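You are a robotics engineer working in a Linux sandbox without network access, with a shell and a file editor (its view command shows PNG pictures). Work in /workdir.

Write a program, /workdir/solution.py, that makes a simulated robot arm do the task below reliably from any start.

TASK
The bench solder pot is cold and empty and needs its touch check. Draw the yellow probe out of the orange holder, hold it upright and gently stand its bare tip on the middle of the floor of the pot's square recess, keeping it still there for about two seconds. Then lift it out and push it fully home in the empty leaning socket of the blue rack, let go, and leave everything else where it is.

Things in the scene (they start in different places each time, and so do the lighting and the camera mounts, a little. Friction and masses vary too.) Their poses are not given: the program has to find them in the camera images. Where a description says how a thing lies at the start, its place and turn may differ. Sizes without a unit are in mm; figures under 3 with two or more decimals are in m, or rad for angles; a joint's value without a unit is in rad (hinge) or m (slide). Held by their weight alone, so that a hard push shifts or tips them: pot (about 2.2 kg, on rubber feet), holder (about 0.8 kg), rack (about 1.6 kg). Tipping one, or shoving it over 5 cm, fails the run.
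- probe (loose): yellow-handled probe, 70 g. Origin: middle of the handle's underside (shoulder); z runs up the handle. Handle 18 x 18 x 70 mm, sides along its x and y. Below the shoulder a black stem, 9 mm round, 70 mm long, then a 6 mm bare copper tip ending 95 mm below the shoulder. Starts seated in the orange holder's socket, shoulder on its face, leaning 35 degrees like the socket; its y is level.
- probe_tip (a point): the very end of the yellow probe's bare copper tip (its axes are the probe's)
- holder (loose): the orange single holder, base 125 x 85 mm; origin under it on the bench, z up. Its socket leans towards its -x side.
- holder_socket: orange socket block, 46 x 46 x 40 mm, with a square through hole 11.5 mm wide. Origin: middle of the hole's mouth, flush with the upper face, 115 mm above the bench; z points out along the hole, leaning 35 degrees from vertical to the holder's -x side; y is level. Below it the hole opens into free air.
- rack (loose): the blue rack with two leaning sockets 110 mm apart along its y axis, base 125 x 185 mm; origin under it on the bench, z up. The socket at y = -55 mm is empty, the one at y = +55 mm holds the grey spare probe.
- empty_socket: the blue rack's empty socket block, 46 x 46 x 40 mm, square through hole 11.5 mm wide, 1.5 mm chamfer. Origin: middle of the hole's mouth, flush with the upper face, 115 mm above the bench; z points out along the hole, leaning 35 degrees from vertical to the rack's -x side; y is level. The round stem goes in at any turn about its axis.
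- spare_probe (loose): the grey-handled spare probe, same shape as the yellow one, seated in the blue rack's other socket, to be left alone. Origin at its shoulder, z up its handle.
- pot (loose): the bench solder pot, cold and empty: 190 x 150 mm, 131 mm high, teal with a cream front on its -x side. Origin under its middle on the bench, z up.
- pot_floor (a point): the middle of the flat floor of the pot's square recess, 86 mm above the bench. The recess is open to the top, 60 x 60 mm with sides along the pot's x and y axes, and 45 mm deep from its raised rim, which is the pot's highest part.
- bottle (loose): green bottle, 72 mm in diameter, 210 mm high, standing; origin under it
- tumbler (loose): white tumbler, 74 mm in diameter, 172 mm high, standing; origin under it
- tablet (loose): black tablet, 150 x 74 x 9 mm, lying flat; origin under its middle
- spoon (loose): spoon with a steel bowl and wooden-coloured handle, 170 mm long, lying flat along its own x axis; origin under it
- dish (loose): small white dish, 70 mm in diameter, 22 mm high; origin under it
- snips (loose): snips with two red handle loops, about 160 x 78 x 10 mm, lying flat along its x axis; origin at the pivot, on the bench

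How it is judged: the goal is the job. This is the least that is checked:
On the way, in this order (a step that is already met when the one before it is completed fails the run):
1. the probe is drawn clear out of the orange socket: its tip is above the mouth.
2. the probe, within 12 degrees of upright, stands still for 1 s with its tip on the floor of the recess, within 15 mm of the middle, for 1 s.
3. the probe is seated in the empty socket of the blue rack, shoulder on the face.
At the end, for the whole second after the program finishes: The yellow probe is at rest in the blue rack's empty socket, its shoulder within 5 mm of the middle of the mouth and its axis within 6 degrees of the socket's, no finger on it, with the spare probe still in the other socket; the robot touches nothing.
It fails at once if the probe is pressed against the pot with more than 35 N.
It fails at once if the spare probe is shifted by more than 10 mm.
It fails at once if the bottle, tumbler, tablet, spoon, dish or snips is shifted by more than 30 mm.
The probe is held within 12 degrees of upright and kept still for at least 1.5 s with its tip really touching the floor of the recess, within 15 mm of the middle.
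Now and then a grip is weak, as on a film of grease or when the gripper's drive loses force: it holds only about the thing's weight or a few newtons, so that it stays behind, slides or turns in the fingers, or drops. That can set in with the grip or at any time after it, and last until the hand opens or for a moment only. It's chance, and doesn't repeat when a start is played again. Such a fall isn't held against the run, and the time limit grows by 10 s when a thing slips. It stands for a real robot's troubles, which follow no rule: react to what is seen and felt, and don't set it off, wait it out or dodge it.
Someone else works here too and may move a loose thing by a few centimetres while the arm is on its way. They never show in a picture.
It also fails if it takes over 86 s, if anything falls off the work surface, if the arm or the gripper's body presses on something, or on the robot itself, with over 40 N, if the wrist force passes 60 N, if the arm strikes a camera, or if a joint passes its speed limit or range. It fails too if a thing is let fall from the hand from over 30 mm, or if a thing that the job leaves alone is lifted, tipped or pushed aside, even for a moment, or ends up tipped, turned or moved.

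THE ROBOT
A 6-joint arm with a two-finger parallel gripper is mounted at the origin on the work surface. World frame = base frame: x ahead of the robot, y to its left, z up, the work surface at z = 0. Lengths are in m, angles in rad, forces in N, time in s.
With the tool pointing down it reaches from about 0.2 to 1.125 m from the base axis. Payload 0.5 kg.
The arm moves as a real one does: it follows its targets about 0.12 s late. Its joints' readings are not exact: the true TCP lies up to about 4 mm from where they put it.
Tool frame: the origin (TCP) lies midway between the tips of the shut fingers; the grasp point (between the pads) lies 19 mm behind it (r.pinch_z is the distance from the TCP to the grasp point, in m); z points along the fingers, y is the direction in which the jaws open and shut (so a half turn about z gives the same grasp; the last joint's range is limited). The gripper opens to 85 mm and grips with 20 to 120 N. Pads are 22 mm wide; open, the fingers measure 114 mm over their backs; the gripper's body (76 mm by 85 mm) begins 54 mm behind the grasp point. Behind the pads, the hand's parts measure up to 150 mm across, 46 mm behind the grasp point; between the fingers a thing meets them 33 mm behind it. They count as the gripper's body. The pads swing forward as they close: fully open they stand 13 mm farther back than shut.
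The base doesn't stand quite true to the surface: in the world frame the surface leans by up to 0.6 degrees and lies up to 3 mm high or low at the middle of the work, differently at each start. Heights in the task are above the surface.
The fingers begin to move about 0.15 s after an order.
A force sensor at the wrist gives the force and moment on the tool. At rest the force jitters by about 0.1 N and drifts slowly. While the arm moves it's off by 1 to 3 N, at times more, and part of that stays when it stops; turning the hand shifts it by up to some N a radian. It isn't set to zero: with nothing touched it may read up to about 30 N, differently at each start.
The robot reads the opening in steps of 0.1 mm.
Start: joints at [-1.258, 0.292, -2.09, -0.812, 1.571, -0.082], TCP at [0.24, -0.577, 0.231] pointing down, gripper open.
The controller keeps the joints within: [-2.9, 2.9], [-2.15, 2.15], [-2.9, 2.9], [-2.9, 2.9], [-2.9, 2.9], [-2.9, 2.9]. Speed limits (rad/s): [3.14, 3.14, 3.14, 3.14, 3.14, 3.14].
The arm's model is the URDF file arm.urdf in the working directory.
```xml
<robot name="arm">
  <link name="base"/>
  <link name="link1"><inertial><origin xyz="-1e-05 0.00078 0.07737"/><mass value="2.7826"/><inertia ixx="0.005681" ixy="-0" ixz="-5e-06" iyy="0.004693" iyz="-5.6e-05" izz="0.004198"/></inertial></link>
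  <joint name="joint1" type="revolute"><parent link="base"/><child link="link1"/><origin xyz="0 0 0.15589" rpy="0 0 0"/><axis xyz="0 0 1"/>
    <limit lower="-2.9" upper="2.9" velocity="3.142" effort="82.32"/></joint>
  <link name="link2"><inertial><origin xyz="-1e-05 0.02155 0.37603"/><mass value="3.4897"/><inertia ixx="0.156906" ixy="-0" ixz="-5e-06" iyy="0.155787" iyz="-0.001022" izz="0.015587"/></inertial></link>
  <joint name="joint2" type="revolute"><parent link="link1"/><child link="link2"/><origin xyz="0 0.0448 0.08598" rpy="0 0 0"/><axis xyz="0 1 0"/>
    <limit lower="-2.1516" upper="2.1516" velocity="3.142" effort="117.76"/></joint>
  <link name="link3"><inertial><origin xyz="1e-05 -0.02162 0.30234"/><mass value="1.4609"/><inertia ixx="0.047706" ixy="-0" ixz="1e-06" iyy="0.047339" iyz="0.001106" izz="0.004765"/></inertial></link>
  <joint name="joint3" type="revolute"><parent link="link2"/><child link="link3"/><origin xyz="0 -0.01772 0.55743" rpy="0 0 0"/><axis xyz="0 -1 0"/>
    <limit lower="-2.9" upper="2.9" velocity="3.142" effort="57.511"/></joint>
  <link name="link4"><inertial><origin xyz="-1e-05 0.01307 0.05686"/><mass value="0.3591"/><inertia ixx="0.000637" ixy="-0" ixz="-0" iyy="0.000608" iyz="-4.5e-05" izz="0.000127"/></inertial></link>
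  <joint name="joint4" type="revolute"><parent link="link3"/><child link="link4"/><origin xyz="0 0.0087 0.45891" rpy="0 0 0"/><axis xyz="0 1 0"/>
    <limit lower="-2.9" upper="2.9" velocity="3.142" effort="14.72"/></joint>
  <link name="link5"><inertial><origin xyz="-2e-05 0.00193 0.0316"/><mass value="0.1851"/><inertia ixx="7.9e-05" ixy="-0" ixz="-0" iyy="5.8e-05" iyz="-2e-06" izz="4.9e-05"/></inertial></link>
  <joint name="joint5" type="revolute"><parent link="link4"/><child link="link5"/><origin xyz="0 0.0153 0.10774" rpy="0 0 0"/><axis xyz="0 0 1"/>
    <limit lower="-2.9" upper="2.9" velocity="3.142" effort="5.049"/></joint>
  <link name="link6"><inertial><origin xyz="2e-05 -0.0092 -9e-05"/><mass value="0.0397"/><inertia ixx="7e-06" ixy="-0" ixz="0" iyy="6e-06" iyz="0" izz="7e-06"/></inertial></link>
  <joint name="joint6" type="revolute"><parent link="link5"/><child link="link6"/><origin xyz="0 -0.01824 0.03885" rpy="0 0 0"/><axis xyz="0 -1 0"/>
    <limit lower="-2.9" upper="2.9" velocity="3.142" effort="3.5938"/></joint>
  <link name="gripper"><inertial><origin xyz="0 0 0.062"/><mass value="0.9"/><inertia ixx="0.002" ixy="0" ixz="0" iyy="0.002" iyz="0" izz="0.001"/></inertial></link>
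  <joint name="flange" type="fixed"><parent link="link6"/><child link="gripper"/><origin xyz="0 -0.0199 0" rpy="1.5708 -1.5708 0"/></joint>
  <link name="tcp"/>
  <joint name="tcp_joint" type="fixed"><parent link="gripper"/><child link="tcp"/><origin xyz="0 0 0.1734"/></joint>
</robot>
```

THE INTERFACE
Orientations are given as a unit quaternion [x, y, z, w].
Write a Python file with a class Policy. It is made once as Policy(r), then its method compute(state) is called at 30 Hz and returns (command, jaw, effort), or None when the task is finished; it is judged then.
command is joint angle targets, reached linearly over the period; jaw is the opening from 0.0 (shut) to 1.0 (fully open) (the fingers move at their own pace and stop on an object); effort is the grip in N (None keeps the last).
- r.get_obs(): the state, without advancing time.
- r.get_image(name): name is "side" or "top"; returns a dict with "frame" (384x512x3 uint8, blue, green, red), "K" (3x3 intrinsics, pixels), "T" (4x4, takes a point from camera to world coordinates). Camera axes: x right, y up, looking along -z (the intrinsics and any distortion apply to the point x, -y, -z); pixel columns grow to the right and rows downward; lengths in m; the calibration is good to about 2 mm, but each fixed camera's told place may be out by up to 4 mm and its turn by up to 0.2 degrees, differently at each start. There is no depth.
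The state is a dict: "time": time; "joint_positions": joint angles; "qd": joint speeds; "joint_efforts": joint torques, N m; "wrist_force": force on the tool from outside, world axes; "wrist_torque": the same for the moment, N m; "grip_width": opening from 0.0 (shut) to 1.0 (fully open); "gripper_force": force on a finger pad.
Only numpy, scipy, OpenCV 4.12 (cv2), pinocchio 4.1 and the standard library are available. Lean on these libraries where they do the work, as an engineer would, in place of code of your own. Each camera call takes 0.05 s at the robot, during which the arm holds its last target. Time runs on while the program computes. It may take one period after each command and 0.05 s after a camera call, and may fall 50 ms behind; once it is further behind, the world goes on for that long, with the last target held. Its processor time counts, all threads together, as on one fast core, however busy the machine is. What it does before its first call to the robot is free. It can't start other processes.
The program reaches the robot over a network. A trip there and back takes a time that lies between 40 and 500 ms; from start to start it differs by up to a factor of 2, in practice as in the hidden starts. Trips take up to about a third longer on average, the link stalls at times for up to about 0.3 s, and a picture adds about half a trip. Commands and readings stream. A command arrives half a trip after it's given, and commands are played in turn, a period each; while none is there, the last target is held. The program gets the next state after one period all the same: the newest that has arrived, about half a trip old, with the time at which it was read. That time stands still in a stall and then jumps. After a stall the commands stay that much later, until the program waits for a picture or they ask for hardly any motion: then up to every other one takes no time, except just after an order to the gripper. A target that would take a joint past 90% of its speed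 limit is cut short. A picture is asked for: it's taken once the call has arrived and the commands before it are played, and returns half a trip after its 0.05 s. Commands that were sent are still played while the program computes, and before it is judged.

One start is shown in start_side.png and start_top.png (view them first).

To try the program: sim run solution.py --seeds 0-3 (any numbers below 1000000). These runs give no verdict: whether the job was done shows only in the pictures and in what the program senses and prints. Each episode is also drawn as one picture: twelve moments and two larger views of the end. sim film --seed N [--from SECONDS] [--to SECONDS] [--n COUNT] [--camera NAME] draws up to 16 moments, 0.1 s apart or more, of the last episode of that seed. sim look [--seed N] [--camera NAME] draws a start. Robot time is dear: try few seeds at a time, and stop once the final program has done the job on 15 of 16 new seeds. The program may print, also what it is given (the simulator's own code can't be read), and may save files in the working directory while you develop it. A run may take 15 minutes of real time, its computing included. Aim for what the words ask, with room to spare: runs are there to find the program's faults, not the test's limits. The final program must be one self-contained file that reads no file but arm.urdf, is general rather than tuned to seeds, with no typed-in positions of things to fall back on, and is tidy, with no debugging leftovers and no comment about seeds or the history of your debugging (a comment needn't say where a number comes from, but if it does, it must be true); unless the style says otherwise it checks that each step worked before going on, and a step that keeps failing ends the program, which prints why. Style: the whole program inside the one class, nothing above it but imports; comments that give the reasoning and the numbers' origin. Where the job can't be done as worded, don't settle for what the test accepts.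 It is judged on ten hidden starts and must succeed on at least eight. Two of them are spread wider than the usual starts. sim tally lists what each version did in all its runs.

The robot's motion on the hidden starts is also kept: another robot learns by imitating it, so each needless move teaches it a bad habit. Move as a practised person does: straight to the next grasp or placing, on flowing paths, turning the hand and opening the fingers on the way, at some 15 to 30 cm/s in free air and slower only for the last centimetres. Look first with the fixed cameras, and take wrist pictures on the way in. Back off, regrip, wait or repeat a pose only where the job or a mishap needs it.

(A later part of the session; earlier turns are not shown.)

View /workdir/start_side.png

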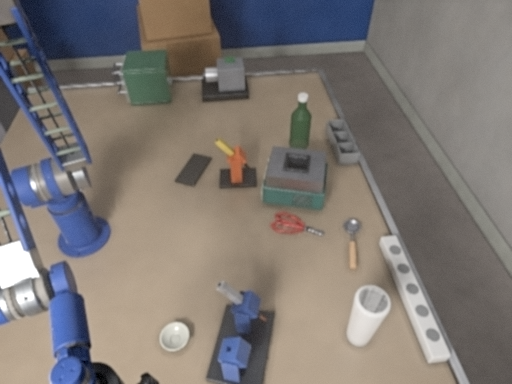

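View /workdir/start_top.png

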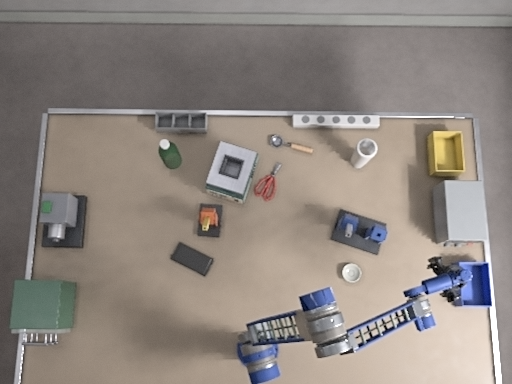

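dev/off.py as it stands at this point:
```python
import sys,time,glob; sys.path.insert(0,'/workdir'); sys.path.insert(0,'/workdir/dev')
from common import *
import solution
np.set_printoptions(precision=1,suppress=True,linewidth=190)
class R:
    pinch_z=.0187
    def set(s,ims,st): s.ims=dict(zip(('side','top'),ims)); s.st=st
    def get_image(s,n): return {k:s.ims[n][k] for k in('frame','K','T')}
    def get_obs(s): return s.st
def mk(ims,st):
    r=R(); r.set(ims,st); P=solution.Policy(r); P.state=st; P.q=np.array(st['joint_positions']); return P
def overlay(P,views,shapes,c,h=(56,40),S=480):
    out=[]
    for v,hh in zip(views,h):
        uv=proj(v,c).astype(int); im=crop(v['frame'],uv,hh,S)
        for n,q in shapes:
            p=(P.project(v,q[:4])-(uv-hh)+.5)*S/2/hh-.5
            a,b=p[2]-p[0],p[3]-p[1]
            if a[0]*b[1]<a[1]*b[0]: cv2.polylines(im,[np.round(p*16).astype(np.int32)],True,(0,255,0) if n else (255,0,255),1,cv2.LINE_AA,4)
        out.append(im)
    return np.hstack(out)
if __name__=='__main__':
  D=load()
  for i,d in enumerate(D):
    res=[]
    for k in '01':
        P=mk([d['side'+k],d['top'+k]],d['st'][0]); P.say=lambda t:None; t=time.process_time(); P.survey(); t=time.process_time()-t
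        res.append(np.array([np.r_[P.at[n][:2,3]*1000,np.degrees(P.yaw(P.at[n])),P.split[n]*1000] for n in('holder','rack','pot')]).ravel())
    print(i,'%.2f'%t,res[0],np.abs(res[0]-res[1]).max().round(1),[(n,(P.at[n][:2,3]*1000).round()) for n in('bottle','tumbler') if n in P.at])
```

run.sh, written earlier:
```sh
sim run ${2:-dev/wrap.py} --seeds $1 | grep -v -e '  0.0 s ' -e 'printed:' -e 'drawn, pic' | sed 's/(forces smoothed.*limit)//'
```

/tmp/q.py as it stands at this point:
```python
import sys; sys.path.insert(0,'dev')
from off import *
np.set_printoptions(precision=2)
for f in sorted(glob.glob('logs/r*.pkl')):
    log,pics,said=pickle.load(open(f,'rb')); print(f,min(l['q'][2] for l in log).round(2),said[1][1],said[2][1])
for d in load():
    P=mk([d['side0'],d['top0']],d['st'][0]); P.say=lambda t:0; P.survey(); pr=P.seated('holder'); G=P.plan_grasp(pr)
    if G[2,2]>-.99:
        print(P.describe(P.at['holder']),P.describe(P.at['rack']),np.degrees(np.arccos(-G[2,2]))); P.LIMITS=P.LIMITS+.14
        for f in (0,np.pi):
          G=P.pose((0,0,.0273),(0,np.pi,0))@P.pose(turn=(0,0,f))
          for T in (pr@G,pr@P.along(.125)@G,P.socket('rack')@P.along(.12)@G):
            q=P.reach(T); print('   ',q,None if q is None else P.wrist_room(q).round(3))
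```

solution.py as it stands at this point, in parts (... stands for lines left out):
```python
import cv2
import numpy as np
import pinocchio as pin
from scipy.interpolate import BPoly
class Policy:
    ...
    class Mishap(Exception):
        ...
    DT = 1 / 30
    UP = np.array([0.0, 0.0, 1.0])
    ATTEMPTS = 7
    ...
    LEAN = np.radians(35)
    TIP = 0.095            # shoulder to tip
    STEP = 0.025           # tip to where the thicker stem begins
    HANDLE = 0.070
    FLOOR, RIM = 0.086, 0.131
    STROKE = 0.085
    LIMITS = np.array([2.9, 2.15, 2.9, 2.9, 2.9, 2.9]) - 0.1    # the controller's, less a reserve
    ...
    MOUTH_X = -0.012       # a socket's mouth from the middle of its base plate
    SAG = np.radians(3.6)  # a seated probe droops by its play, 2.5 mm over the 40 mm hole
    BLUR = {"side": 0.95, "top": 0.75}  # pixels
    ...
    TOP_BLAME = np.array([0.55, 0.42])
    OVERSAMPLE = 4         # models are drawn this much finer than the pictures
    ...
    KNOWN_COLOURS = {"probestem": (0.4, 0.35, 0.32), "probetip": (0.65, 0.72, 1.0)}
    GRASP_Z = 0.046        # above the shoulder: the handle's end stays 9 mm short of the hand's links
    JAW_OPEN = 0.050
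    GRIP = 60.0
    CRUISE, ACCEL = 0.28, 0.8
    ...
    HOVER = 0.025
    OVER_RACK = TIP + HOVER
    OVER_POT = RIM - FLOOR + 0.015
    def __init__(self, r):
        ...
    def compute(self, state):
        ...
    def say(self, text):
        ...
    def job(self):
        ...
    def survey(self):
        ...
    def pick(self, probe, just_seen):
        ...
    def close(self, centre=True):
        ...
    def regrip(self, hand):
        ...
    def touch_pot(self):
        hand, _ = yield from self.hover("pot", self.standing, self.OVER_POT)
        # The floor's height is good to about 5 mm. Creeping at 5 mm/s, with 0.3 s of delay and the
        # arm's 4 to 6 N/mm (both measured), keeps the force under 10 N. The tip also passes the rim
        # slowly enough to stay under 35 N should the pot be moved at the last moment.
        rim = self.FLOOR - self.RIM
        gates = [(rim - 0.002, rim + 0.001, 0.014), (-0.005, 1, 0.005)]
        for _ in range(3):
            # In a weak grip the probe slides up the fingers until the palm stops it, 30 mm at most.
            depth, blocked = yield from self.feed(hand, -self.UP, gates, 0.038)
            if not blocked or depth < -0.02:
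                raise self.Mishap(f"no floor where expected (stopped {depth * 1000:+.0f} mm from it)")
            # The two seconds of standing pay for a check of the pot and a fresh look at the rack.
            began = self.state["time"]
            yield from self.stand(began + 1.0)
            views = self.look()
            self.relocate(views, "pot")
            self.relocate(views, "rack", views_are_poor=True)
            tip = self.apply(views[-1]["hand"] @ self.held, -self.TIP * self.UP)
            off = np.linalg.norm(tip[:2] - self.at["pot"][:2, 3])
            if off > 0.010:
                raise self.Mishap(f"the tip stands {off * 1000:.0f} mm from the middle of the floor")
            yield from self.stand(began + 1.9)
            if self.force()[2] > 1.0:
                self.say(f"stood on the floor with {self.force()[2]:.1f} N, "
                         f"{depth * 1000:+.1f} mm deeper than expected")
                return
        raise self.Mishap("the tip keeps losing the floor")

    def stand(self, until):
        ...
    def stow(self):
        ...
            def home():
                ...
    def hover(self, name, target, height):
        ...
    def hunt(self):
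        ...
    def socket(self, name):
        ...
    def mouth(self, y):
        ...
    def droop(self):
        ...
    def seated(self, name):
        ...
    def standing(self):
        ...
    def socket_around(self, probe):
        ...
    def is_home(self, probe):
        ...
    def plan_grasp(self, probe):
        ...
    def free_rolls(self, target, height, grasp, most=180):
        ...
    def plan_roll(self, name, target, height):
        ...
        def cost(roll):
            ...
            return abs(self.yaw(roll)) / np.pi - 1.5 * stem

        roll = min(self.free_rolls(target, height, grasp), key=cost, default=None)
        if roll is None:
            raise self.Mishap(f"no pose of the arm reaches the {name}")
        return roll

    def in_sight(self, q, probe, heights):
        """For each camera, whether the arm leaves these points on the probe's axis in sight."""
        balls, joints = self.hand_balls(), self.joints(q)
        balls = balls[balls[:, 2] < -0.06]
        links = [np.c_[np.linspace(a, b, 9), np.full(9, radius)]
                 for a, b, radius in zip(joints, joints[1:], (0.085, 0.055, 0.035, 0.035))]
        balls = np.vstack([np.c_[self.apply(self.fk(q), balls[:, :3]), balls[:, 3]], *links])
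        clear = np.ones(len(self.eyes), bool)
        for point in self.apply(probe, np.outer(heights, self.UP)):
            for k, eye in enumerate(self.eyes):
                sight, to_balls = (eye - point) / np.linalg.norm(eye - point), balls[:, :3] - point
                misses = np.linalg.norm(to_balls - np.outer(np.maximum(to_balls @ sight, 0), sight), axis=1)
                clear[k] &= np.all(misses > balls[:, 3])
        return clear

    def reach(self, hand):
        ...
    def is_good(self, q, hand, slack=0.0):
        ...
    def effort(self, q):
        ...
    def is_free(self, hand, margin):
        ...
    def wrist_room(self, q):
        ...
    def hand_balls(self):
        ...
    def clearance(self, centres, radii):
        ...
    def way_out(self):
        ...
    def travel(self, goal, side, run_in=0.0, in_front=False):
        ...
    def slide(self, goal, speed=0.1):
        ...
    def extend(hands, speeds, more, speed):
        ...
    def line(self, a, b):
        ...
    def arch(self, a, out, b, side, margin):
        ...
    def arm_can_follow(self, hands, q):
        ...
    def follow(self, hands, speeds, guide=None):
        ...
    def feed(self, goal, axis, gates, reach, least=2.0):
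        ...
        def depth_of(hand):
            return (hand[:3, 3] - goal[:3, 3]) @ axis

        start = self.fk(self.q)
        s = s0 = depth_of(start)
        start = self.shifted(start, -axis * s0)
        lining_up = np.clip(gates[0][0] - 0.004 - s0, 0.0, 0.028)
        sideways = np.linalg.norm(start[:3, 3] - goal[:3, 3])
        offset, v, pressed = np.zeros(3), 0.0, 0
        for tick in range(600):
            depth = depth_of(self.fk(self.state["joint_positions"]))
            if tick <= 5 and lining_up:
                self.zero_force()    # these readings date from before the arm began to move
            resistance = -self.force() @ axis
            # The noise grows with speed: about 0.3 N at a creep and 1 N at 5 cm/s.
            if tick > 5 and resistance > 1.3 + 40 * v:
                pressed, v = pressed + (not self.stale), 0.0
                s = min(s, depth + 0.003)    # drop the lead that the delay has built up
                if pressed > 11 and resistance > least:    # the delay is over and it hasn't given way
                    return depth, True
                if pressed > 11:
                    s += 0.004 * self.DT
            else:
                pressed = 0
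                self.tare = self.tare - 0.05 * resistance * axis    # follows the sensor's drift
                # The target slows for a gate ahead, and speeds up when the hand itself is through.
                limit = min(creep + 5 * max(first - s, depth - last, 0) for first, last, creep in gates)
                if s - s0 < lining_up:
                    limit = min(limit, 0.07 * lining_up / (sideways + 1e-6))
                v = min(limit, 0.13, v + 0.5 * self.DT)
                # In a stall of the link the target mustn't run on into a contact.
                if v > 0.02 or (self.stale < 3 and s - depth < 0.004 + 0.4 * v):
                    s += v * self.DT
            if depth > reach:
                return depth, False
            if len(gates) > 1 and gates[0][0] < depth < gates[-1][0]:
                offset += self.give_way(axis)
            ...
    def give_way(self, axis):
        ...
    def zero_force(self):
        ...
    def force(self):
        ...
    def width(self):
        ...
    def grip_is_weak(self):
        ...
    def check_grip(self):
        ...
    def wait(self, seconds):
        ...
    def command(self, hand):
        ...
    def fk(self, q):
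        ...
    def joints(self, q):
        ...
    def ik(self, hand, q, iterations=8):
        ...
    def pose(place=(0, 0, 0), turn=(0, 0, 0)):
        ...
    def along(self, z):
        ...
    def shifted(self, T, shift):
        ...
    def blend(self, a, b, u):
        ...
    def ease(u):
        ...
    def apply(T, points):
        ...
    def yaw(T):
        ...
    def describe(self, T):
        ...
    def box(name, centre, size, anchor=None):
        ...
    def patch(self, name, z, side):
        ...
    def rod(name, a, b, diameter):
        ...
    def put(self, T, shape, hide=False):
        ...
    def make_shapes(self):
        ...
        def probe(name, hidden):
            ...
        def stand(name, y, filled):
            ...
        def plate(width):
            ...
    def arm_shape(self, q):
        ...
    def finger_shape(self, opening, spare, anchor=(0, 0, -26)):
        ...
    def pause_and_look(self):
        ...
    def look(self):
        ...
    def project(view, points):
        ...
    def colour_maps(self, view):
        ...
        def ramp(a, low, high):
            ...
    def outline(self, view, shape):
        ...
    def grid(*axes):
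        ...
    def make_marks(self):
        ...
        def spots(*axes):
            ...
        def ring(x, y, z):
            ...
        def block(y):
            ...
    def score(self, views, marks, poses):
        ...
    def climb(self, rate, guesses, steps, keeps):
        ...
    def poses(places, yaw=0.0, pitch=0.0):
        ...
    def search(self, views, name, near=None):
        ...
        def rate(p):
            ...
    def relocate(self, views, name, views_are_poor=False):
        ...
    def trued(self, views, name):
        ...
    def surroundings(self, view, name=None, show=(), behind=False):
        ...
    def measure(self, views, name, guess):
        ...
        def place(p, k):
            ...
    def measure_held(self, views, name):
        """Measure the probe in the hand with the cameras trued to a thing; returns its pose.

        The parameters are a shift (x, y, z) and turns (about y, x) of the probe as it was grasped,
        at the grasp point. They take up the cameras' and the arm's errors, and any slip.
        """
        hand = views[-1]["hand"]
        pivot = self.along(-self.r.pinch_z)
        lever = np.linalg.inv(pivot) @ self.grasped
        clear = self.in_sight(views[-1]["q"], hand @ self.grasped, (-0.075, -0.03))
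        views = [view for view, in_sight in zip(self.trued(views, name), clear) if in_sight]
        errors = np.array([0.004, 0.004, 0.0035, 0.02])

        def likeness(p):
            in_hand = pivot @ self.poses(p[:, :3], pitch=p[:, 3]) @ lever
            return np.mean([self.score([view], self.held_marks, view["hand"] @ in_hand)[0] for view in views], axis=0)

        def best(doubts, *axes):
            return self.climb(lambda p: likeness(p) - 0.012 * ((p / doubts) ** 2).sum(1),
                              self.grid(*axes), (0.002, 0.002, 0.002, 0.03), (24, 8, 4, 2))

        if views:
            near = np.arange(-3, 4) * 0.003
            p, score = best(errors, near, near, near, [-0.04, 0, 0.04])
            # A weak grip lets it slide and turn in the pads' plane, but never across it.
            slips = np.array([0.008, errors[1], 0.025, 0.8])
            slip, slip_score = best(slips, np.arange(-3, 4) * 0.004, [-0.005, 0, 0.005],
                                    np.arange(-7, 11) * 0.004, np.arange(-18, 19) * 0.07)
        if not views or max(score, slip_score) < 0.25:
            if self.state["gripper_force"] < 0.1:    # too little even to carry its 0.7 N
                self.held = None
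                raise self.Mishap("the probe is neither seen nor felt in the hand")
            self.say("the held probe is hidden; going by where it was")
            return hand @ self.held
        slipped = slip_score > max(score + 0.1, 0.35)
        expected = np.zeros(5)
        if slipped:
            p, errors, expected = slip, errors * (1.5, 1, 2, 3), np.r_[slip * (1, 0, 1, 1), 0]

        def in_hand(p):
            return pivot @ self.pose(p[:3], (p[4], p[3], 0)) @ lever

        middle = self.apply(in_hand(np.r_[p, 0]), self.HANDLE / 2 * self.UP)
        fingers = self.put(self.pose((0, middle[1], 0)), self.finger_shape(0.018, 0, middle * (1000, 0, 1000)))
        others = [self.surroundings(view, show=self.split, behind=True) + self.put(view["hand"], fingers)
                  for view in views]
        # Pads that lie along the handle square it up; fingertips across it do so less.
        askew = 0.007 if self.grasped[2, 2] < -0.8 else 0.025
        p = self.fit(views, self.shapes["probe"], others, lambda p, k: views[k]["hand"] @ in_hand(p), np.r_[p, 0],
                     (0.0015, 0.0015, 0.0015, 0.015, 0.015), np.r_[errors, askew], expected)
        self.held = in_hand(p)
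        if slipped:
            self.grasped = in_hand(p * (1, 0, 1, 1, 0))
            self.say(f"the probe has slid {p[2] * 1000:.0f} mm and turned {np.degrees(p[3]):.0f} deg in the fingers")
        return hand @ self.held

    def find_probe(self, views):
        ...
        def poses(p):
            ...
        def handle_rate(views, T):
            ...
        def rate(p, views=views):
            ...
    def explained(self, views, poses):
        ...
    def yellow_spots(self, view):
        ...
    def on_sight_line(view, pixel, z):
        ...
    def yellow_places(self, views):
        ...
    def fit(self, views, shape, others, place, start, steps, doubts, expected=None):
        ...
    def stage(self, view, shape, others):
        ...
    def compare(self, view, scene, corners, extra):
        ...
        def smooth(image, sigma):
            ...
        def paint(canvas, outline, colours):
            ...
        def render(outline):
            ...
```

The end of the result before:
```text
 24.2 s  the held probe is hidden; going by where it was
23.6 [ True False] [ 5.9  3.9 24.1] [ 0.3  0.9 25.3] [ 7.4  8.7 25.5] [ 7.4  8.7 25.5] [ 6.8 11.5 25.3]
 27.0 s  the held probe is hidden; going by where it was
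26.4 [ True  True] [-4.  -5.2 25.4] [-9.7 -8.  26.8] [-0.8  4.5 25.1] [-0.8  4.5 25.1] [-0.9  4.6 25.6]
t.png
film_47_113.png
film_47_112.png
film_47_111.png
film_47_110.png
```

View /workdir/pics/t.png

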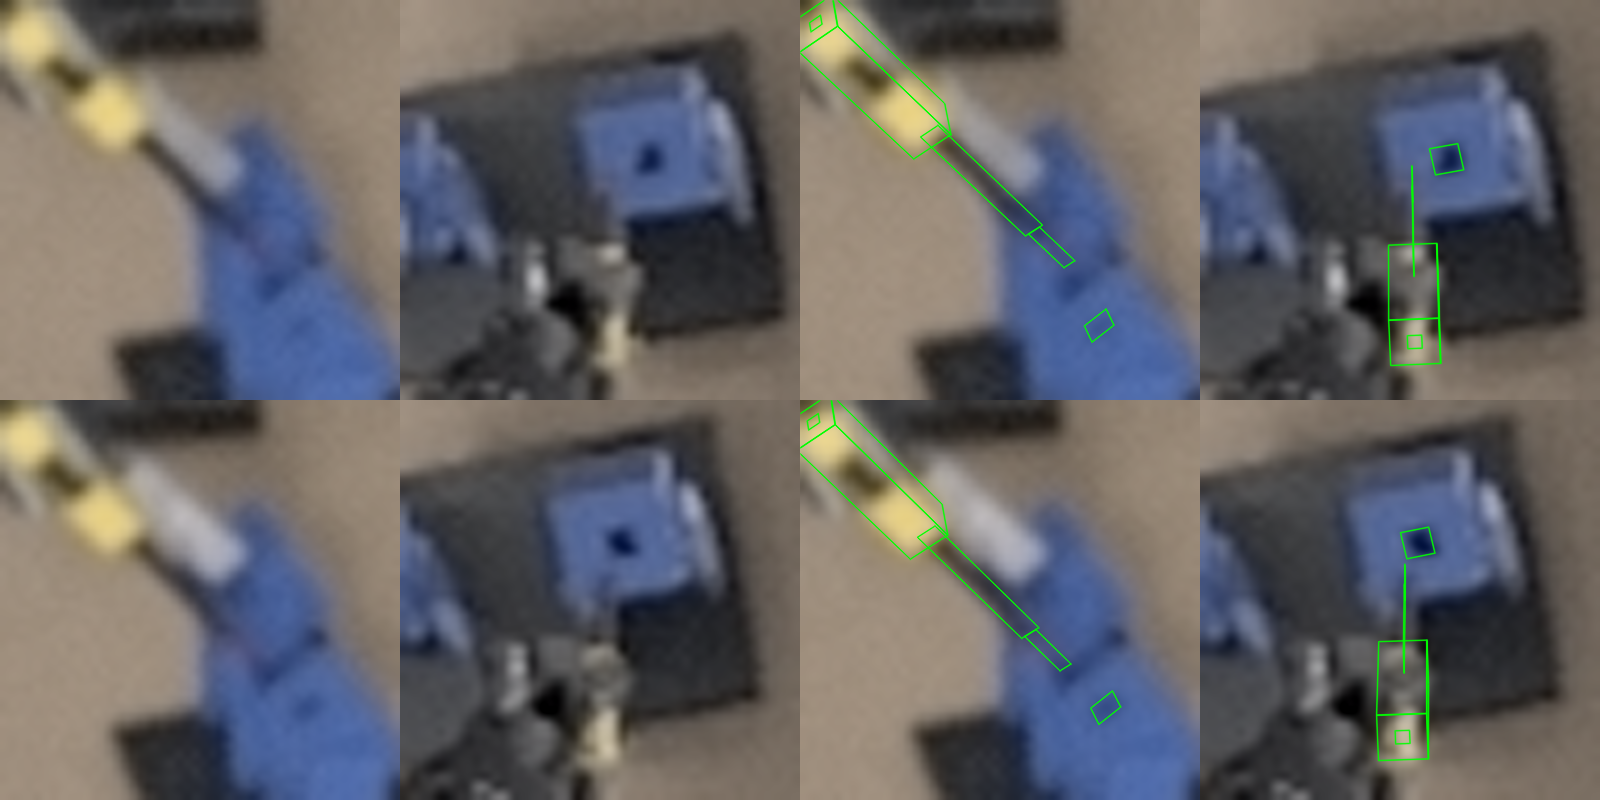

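```bash
cd /workdir && export OMP_NUM_THREADS=1 OPENBLAS_NUM_THREADS=1; cat > /tmp/h.py <<'E'
import sys; sys.path.insert(0,'dev')
from off import *
for f in sorted(glob.glob('logs/r*.pkl'))[5:]:
  log,pics,said=pickle.load(open(f,'rb')); P0=mk(pics[0][1],pics[0][3]); P0.look(); times=[('%.1f'%t) for t,s in said if s.startswith('over the')]
  for tag,ims,T,st in pics:
    if tag not in times or st.get('grasped') is None: continue
    P=mk(ims,st); P.say=lambda t:0; P.at=dict(st['at']); P.split=dict(st['split']); P.held=st['held']; P.grasped=st['grasped']; P.old_lines=P0.old_lines; V=P.look()
    for v,im in zip(V,ims): v['hand']=im['hand']
    name=min(('pot','rack'),key=lambda n:np.linalg.norm(P.at[n][:2,3]-P.apply(T@P.held,-.095*P.UP)[:2]))
    P.relocate(V,name); S=np.linalg.inv(P.socket('rack') if name=='rack' else P.standing()); ins=P.in_sight; o=[]
    a,b=[ins(V[-1]['q'],V[-1]['hand']@P.grasped,(-.075,-.03),s) for s in(0,-.008)]
    if (a!=b).any():
        for m in(a,b):
            P.in_sight=lambda *x:m; P.grasped=st['grasped']; o.append(P.apply(S@P.measure_held(V,name),-.095*P.UP)*1000)
        print(f[-10:],tag,name,a,b,*o)
E
python - <<'E'
exec(open('dev/ed.py').read())
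rep('''    def in_sight(self, q, probe, heights):
        """For each camera, whether the arm leaves these points on the probe's axis in sight."""''','''    def in_sight(self, q, probe, heights, spare=0.0):
        """For each camera, whether it sees these points on the probe's axis past the arm, with `spare`."""''')
rep('misses > balls[:, 3])','misses > balls[:, 3] + spare)')
rep('''        clear = self.in_sight(views[-1]["q"], hand @ self.grasped, (-0.075, -0.03))''','''        # The balls are generous and the fit masks what is hidden, so a grazing view is still of use.
        clear = self.in_sight(views[-1]["q"], hand @ self.grasped, (-0.075, -0.03), -0.008)''')
save()
E
python /tmp/h.py
```

View /workdir/pics/film_47_111.png

```text
374858.pkl 28.8 rack [ True False] [ True  True] [-2.4  3.7 29.6] [-2.   1.6 31.1]
415546.pkl 23.6 rack [ True False] [ True  True] [ 7.4  8.7 25.5] [ 6.8 11.5 25.3]
```

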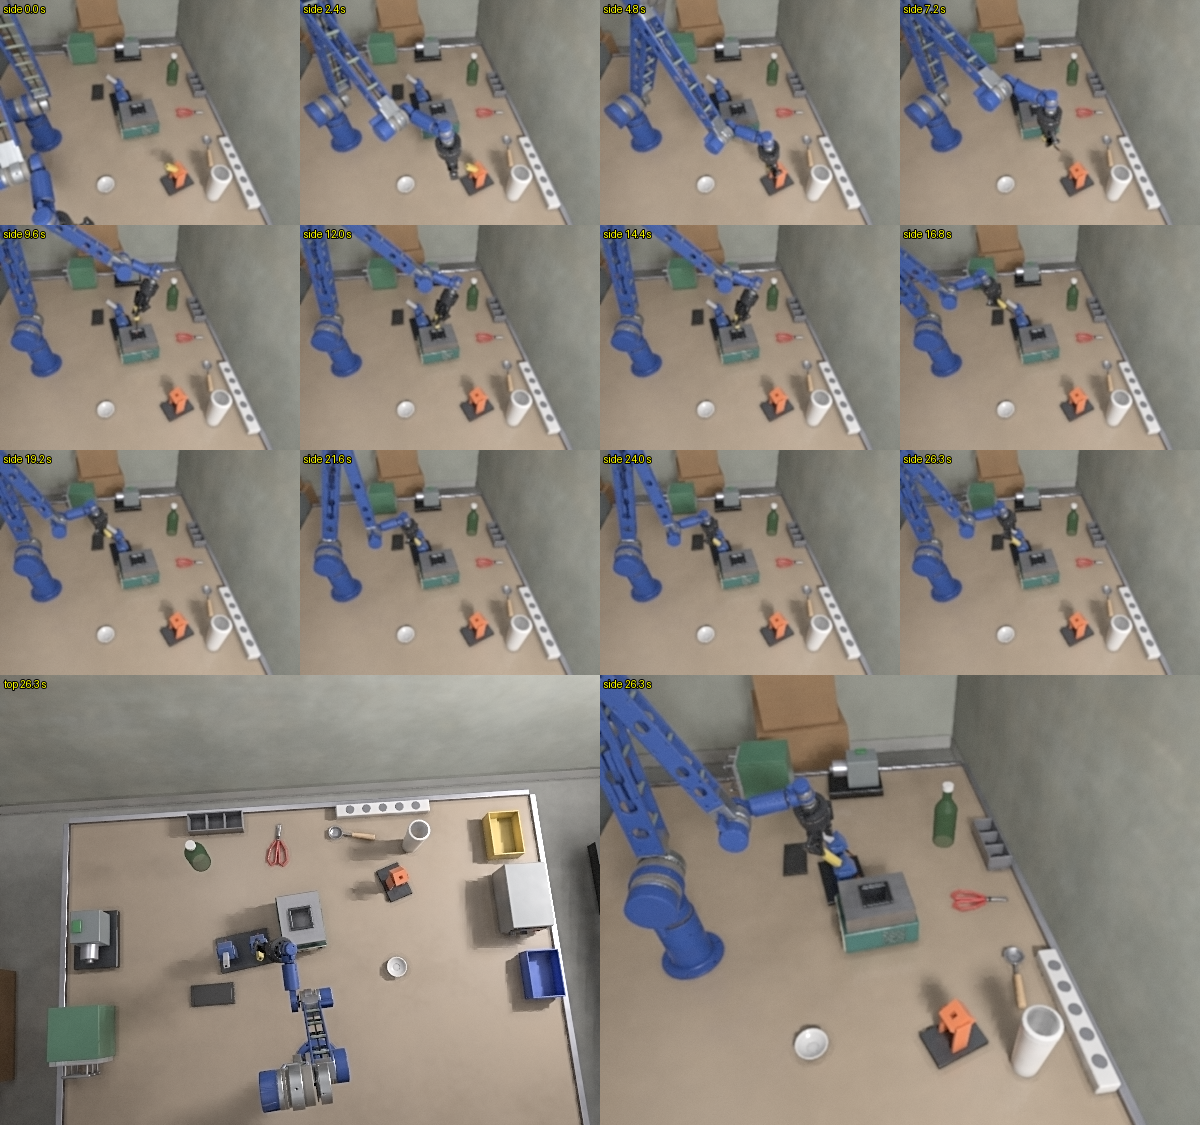

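```bash
cd /workdir && python - <<'E'
exec(open('dev/ed.py').read())
rep('''keeps the force under 10 N. The tip also passes the rim
        # slowly enough to stay under 35 N should the pot be moved at the last moment.''','''keeps the force under 10 N. The tip also slows at the rim,
        # in case the pot is moved at the last moment: by the same sum, a hit there makes 25 N.''')
rep('''            if len(gates) > 1 and gates[0][0] < depth < gates[-1][0]:
''','''            if gates[0][0] < depth < gates[-1][0]:    # inside a hole, whose walls may guide the stem
''')
save()
E
awk 'length>120{print FNR}' solution.py; head -8 solution.py; grep -n -i "seed\b\|debug\|dbg\|todo" solution.py; md5sum solution.py; sh dev/run.sh 120-123 solution.py; sh dev/run.sh 124-127 solution.py
```

```text
import cv2
import numpy as np
import pinocchio as pin
from scipy.interpolate import BPoly


class Policy:
    """Touch check of the solder pot: draw the probe, stand it in the pot, seat it in the rack.
414:        seed = np.array([np.arctan2(hand[1, 3], hand[0, 3]), 0.3, -1.9, -0.9, np.pi / 2, 0.0])
415:        first = self.fk(seed)
416:        seed[5] = pin.log3(first[:3, :3].T @ hand[:3, :3])[2]
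417:        q = self.ik(hand, seed, 30)
337780c0eeb96fac95dad2a0dba188e0  solution.py
seed 120: ran (28.97 s, 0.73 s of it while the program computed)
  peaks : {'wrist_N': 9.34, 'joint_speed': 0.36}
      4.8 s  gripped at 17.3 mm
      6.2 s  mishap: the grip went weak; the probe was put back and gripped afresh
      9.9 s  over the pot: tip off by [-0.8 -2.2 -2.1] mm, 0.4 deg
     17.0 s  stood on the floor with 7.6 N, +3.9 mm deeper than expected
     19.4 s  over the rack: tip off by [ 2.2 -7.8  6.9] mm, 0.6 deg
     25.1 s  pushed home with 9.6 N, -0.9 mm deeper than expected
     26.9 s  done: the probe is home in the rack
seed 121: ran (37.79 s, 1.01 s of it while the program computed)
  peaks : {'wrist_N': 8.15, 'joint_speed': 0.36}; upsets: ['pot was moved 15 mm at 14.0 s']
      7.1 s  gripped at 17.7 mm
     10.6 s  over the pot: tip off by [ 1.6  2.2 -1.7] mm, 0.3 deg
     16.2 s  the pot is now at [494.1 -45.4   0. ] mm, turned 3.0 deg
     16.2 s  mishap: the tip stands 14 mm from the middle of the floor
     17.9 s  over the pot: tip off by [-0.1 -1.1 -0.4] mm, 0.4 deg
     24.7 s  stood on the floor with 6.5 N, +1.5 mm deeper than expected
     27.2 s  over the rack: tip off by [ 1.  -0.3  1.8] mm, 1.1 deg
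     33.8 s  pushed home with 7.8 N, +2.6 mm deeper than expected
     35.7 s  done: the probe is home in the rack
seed 122: ran (25.21 s, 0.71 s of it while the program computed)
  peaks : {'wrist_N': 7.15, 'joint_speed': 0.41}
      5.0 s  gripped at 17.3 mm
      8.3 s  over the pot: tip off by [-0.8 -0.4  0.8] mm, 1.3 deg
     14.0 s  stood on the floor with 6.7 N, -1.6 mm deeper than expected
     16.2 s  over the rack: tip off by [-1.1  3.4  4.1] mm, 0.9 deg
     21.7 s  pushed home with 6.9 N, -2.7 mm deeper than expected
     23.4 s  done: the probe is home in the rack
seed 123: ran (28.92 s, 0.72 s of it while the program computed)
  peaks : {'wrist_N': 7.68, 'joint_speed': 0.36}; upsets: ['pot was moved 18 mm at 10.4 s']
      7.1 s  gripped at 17.7 mm
     10.6 s  the pot is now at [661.9 -31.4   0. ] mm, turned -11.3 deg
     10.6 s  over the pot: tip off by [-12.8   8.4   5. ] mm, 0.3 deg
     16.9 s  stood on the floor with 6.9 N, -2.1 mm deeper than expected
     19.2 s  over the rack: tip off by [-1.   0.1 -0.8] mm, 1.0 deg
     25.0 s  pushed home with 6.3 N, +0.2 mm deeper than expected
     26.9 s  done: the probe is home in the rack
4 run
seed 124: ran (27.6 s, 0.79 s of it while the program computed)
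  peaks : {'wrist_N': 7.3, 'joint_speed': 0.39}
      5.6 s  gripped at 17.5 mm
      9.1 s  over the pot: tip off by [2.7 3.1 3.7] mm, 0.2 deg
     15.5 s  stood on the floor with 7.3 N, -0.2 mm deeper than expected
     17.7 s  over the rack: tip off by [-1.   0.  -2.3] mm, 0.1 deg
     23.7 s  pushed home with 7.5 N, -0.3 mm deeper than expected
     25.5 s  done: the probe is home in the rack
seed 125: ran (27.27 s, 0.8 s of it while the program computed)
  peaks : {'wrist_N': 7.09, 'joint_speed': 0.4}
      7.0 s  gripped at 17.2 mm
     10.2 s  over the pot: tip off by [1.6 3.1 2.1] mm, 0.8 deg
     15.8 s  stood on the floor with 6.5 N, -1.9 mm deeper than expected
     18.1 s  over the rack: tip off by [-0.6 -0.2  1.6] mm, 0.5 deg
     23.7 s  pushed home with 7.0 N, -0.9 mm deeper than expected
     25.4 s  done: the probe is home in the rack
seed 126: ran (32.35 s, 0.99 s of it while the program computed)
  peaks : {'wrist_N': 7.76, 'joint_speed': 0.4}; upsets: ['pot was moved 18 mm at 10.7 s']
      4.6 s  gripped at 17.2 mm
      8.0 s  over the pot: tip off by [4.7 4.4 3.3] mm, 0.4 deg
     13.4 s  the pot is now at [499.2  29.5   0. ] mm, turned 16.7 deg
     13.4 s  mishap: the tip stands 18 mm from the middle of the floor
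     15.0 s  over the pot: tip off by [-2.3 -1.3 -1.1] mm, 0.4 deg
     21.3 s  stood on the floor with 6.9 N, +1.0 mm deeper than expected
     23.5 s  over the rack: tip off by [-0.1 -4.3  4. ] mm, 0.3 deg
     28.9 s  pushed home with 8.4 N, -0.9 mm deeper than expected
     30.6 s  done: the probe is home in the rack
seed 127: ran (25.41 s, 0.76 s of it while the program computed)
  peaks : {'wrist_N': 8.78, 'joint_speed': 0.4}
      4.9 s  gripped at 17.2 mm
      8.4 s  over the pot: tip off by [0.7 3.9 3.6] mm, 1.0 deg
     14.0 s  stood on the floor with 6.4 N, -2.1 mm deeper than expected
     16.4 s  over the rack: tip off by [-1.9 -0.8 -0.6] mm, 0.8 deg
     21.8 s  pushed home with 8.9 N, -1.8 mm deeper than expected
     23.5 s  done: the probe is home in the rack
4 run
```

```bash
cd /workdir && sh dev/run.sh 128-131 solution.py; sh dev/run.sh 132-135 solution.py; sim tally | tail -3
```

```text
seed 128: ran (28.82 s, 0.81 s of it while the program computed)
  peaks : {'wrist_N': 8.09, 'joint_speed': 0.39}
      6.9 s  gripped at 17.2 mm
      9.8 s  over the pot: tip off by [-0.5  1.3 -1.4] mm, 0.6 deg
     16.1 s  stood on the floor with 7.3 N, -0.6 mm deeper than expected
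     18.9 s  over the rack: tip off by [ 3.  -1.2  1.6] mm, 1.8 deg
     25.1 s  pushed home with 6.7 N, +1.8 mm deeper than expected
     26.9 s  done: the probe is home in the rack
seed 129: ran (26.99 s, 0.8 s of it while the program computed)
  peaks : {'wrist_N': 8.1, 'joint_speed': 0.4}
      6.6 s  gripped at 17.2 mm
      9.8 s  over the pot: tip off by [2.5 3.2 1.1] mm, 0.5 deg
     15.5 s  stood on the floor with 7.5 N, -2.6 mm deeper than expected
     17.9 s  over the rack: tip off by [-0.4 -2.4  2.7] mm, 0.1 deg
     23.4 s  pushed home with 7.0 N, -1.6 mm deeper than expected
     25.1 s  done: the probe is home in the rack
seed 130: ran (24.9 s, 0.75 s of it while the program computed)
  peaks : {'wrist_N': 8.42, 'joint_speed': 0.4}; upsets: ['pot was moved 34 mm at 7.9 s']
      4.6 s  gripped at 17.7 mm
      7.8 s  the pot is now at [599.3 -93.1   0. ] mm, turned -3.2 deg
      7.8 s  over the pot: tip off by [-28.4 -14.1   2.2] mm, 0.0 deg
     13.6 s  stood on the floor with 6.6 N, -4.3 mm deeper than expected
     15.7 s  over the rack: tip off by [-0.7  0.4 -3.5] mm, 0.3 deg
     21.2 s  pushed home with 8.2 N, -1.1 mm deeper than expected
     23.0 s  done: the probe is home in the rack
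seed 131: ran (29.97 s, 0.77 s of it while the program computed)
  peaks : {'wrist_N': 8.4, 'joint_speed': 0.4}
      7.7 s  gripped at 17.2 mm
     10.7 s  over the pot: tip off by [-0.8  1.5  0.8] mm, 0.2 deg
     16.6 s  stood on the floor with 7.6 N, -3.0 mm deeper than expected
     19.3 s  over the rack: tip off by [-1.5  3.4 -2.5] mm, 0.8 deg
     25.8 s  pushed home with 8.5 N, +2.8 mm deeper than expected
     27.9 s  done: the probe is home in the rack
4 run
seed 132: ran (27.3 s, 0.65 s of it while the program computed)
  peaks : {'wrist_N': 8.04, 'joint_speed': 0.4}
      5.1 s  gripped at 17.7 mm
      8.7 s  over the pot: tip off by [5.  2.6 5.5] mm, 1.2 deg
     14.3 s  stood on the floor with 7.9 N, -3.5 mm deeper than expected
     16.4 s  over the rack: tip off by [-9.9 -5.2 -4. ] mm, 2.2 deg
     22.3 s  pushed home with 7.4 N, +0.6 mm deeper than expected
     24.1 s  mishap: the probe isn't seated after letting go
     25.4 s  probe found at [593.1 303.4 114.6] mm, turned 19.5 deg
     25.4 s  done: the probe has slid home in the rack
seed 133: ran (29.34 s, 0.75 s of it while the program computed)
  peaks : {'wrist_N': 6.76, 'joint_speed': 0.35}; upsets: ['pot was moved 21 mm at 11.2 s']
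      7.0 s  gripped at 17.2 mm
     11.1 s  the pot is now at [ 638.2 -150.     0. ] mm, turned -0.5 deg
     11.1 s  over the pot: tip off by [ 8.  19.1  2.7] mm, 1.6 deg
     17.0 s  stood on the floor with 7.0 N, -3.5 mm deeper than expected
     19.4 s  over the rack: tip off by [ 2.  -0.4 -3.3] mm, 2.5 deg
     25.4 s  pushed home with 6.9 N, +0.2 mm deeper than expected
     27.3 s  done: the probe is home in the rack
seed 134: ran (36.99 s, 0.97 s of it while the program computed)
  peaks : {'wrist_N': 7.47, 'joint_speed': 0.41}; upsets: ['pot was moved 31 mm at 13.1 s']
      6.8 s  gripped at 17.7 mm
      9.8 s  over the pot: tip off by [ 1.   0.8 -0.5] mm, 0.4 deg
     15.9 s  the pot is now at [ 6.628e+02 -6.000e-01  0.000e+00] mm, turned -8.2 deg
     15.9 s  mishap: the tip stands 31 mm from the middle of the floor
     17.7 s  over the pot: tip off by [ 2.6 -0.7  0.7] mm, 0.3 deg
     24.4 s  stood on the floor with 6.5 N, +2.4 mm deeper than expected
     26.8 s  over the rack: tip off by [ 0.7 -2.6  2.5] mm, 0.4 deg
     33.1 s  pushed home with 8.3 N, +1.2 mm deeper than expected
     34.9 s  done: the probe is home in the rack
seed 135: ran (27.32 s, 0.68 s of it while the program computed)
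  peaks : {'wrist_N': 7.35, 'joint_speed': 0.4}
      5.6 s  gripped at 17.2 mm
      8.6 s  over the pot: tip off by [-0.1  2.5  1. ] mm, 0.5 deg
     15.2 s  stood on the floor with 4.6 N, +2.6 mm deeper than expected
     17.8 s  over the rack: tip off by [ 3.4 -3.3  7.5] mm, 0.2 deg
     23.5 s  pushed home with 8.0 N, -1.1 mm deeper than expected
     25.4 s  done: the probe is home in the rack
4 run
version 14, solution.py: 4 runs, on seeds 100-103; peak wrist force 19 N, highest fall 0 mm, largest shift of a thing to be left alone 3 mm
version 15, solution.py: 4 runs, on seeds 110-113; peak wrist force 9 N, highest fall 0 mm, largest shift of a thing to be left alone 1 mm
version 16, solution.py as it stands: 16 runs, on seeds 120-135; peak wrist force 9 N, highest fall 0 mm, largest shift of a thing to be left alone 1 mm
```

```bash
cd /workdir && python - <<'E'
import cv2,glob,numpy as np,os
tiles=[]
for s in range(120,136):
    im=cv2.imread(max(glob.glob(f'pics/film_*_{s}.png'),key=os.path.getmtime)); t=[]
    for half in (im[675:,600:],im[675:,:600]):
        b,g,r=[c.astype(int) for c in cv2.split(half)]
        blue=((b-r>40)&(b>90)).astype(np.uint8)
        y=((g-b>55)&(r-g<32)&(r>130)).astype(np.uint8); y[:30]=0
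        y&=cv2.dilate(blue,np.ones((21,21)))
        y[:,470:]=0
        n,l,st,c=cv2.connectedComponentsWithStats(y); 
        cx,cy=c[1+st[1:,4].argmax()].astype(int) if n>1 else (300,225)
        p=cv2.copyMakeBorder(half,50,50,50,50,0)[cy+10:cy+90,cx+10:cx+90]
        t.append(cv2.resize(p,(240,240),interpolation=cv2.INTER_CUBIC))
    t=np.hstack(t); cv2.putText(t,str(s),(4,20),0,.7,(255,255,255),2); tiles.append(t)
cv2.imwrite('pics/ends.png',np.vstack([np.hstack(tiles[i:i+4]) for i in range(0,16,4)]))
E
sim film --seed 132 --from 22 --to 27.3 --n 8; sim film --seed 134 --from 21.5 --to 25.5 --n 8; ls -t pics | head -3
```

View /workdir/pics/ends.png

```text
picture: /workdir/pics/part_4_132.png
picture: /workdir/pics/part_5_134.png
part_5_134.png
part_4_132.png
ends.png
```

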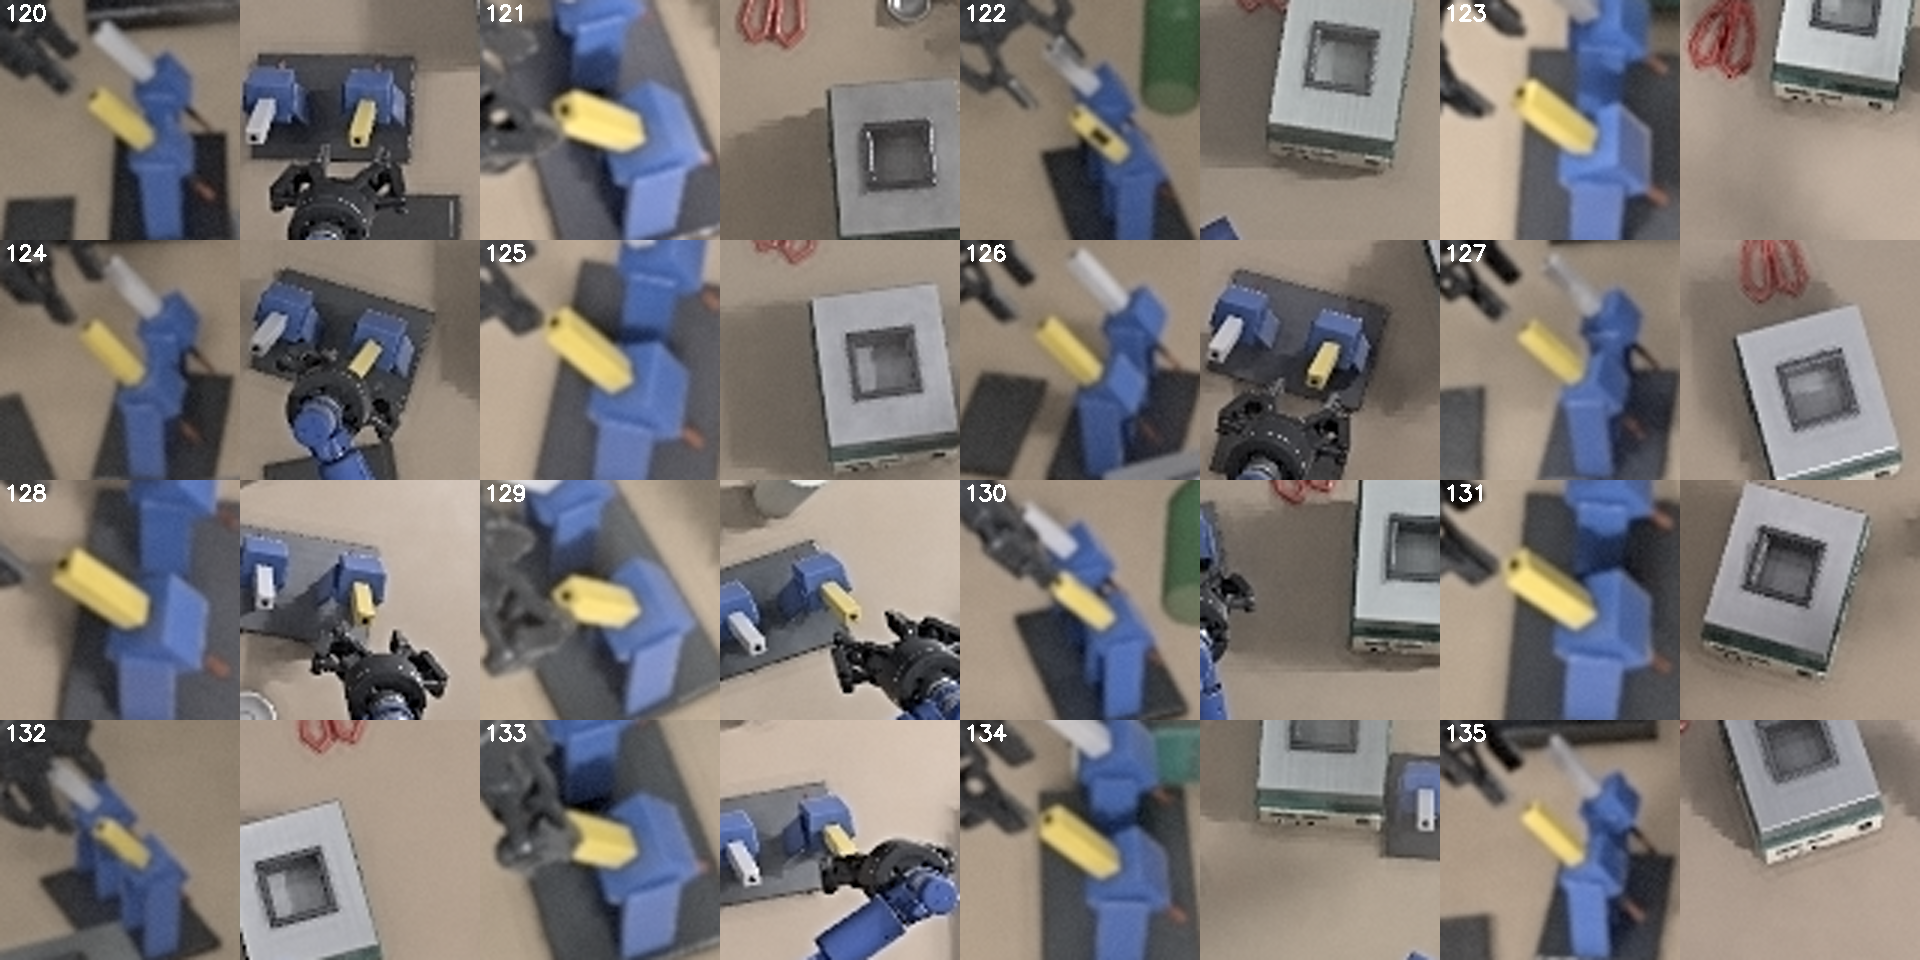

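View /workdir/pics/part_4_132.png

View /workdir/pics/part_5_134.png

```bash
cd /workdir && md5sum solution.py; wc -l solution.py; sim tally
```

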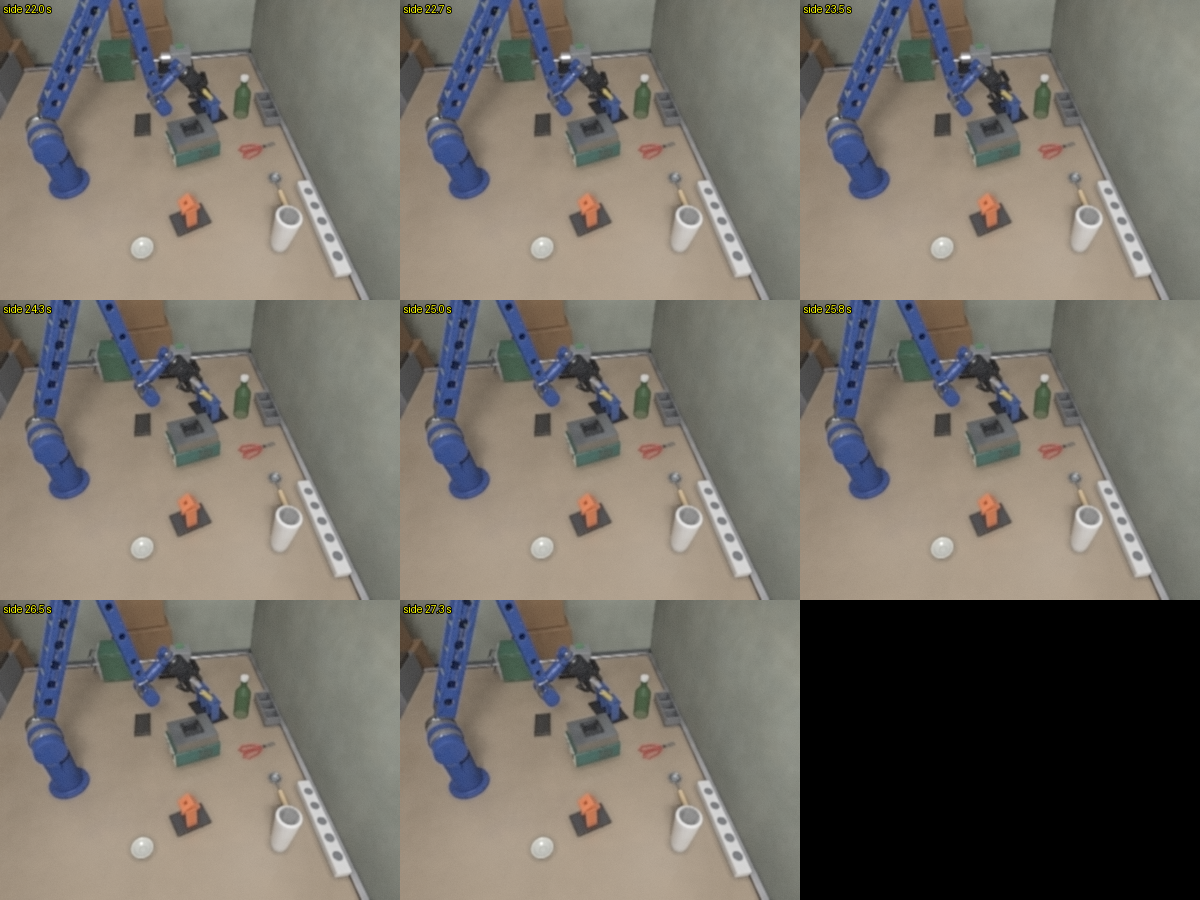

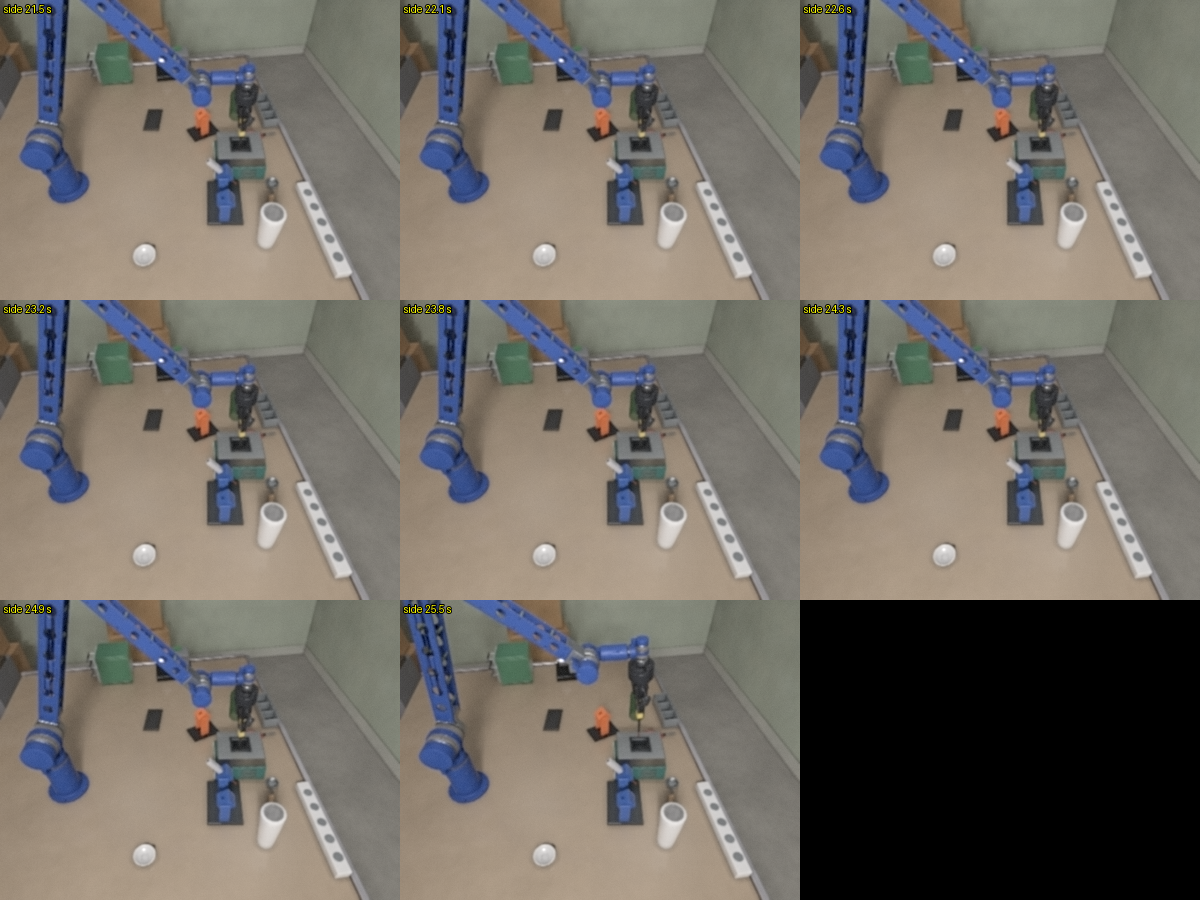

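```text
337780c0eeb96fac95dad2a0dba188e0  solution.py
1299 solution.py
versions 1-4: 20 runs
version 5, dev/wrap.py: 10 runs, on seeds 0,2-3,6-7,103-106; peak wrist force 10 N, highest fall 0 mm, largest shift of a thing to be left alone 7 mm
version 6, dev/drop.py: 1 runs, on seeds 3; peak wrist force 3 N, highest fall 114 mm, largest shift of a thing to be left alone 0 mm
version 7, dev/drop.py: 2 runs, on seeds 3,8; peak wrist force 16 N, highest fall 114 mm, largest shift of a thing to be left alone 1 mm
version 8, dev/drop.py: 1 runs, on seeds 9; peak wrist force 20 N, highest fall 106 mm, largest shift of a thing to be left alone 4 mm
version 9, dev/weak.py: 1 runs, on seeds 20; peak wrist force 8 N, highest fall 0 mm, largest shift of a thing to be left alone 1 mm
version 10, dev/weak.py: 1 runs, on seeds 21; peak wrist force 2 N, highest fall 58 mm, largest shift of a thing to be left alone 0 mm
version 11, dev/weak.py: 1 runs, on seeds 21; peak wrist force 18 N, highest fall 56 mm, largest shift of a thing to be left alone 4 mm
version 12, dev/weak.py: 1 runs, on seeds 22; peak wrist force 9 N, highest fall 0 mm, largest shift of a thing to be left alone 1 mm
version 13, dev/weak.py: 1 runs, on seeds 23; peak wrist force 8 N, highest fall 0 mm, largest shift of a thing to be left alone 1 mm
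version 14, solution.py: 4 runs, on seeds 100-103; peak wrist force 19 N, highest fall 0 mm, largest shift of a thing to be left alone 3 mm
version 15, solution.py: 4 runs, on seeds 110-113; peak wrist force 9 N, highest fall 0 mm, largest shift of a thing to be left alone 1 mm
version 16, solution.py as it stands: 16 runs, on seeds 120-135; peak wrist force 9 N, highest fall 0 mm, largest shift of a thing to be left alone 1 mm
```

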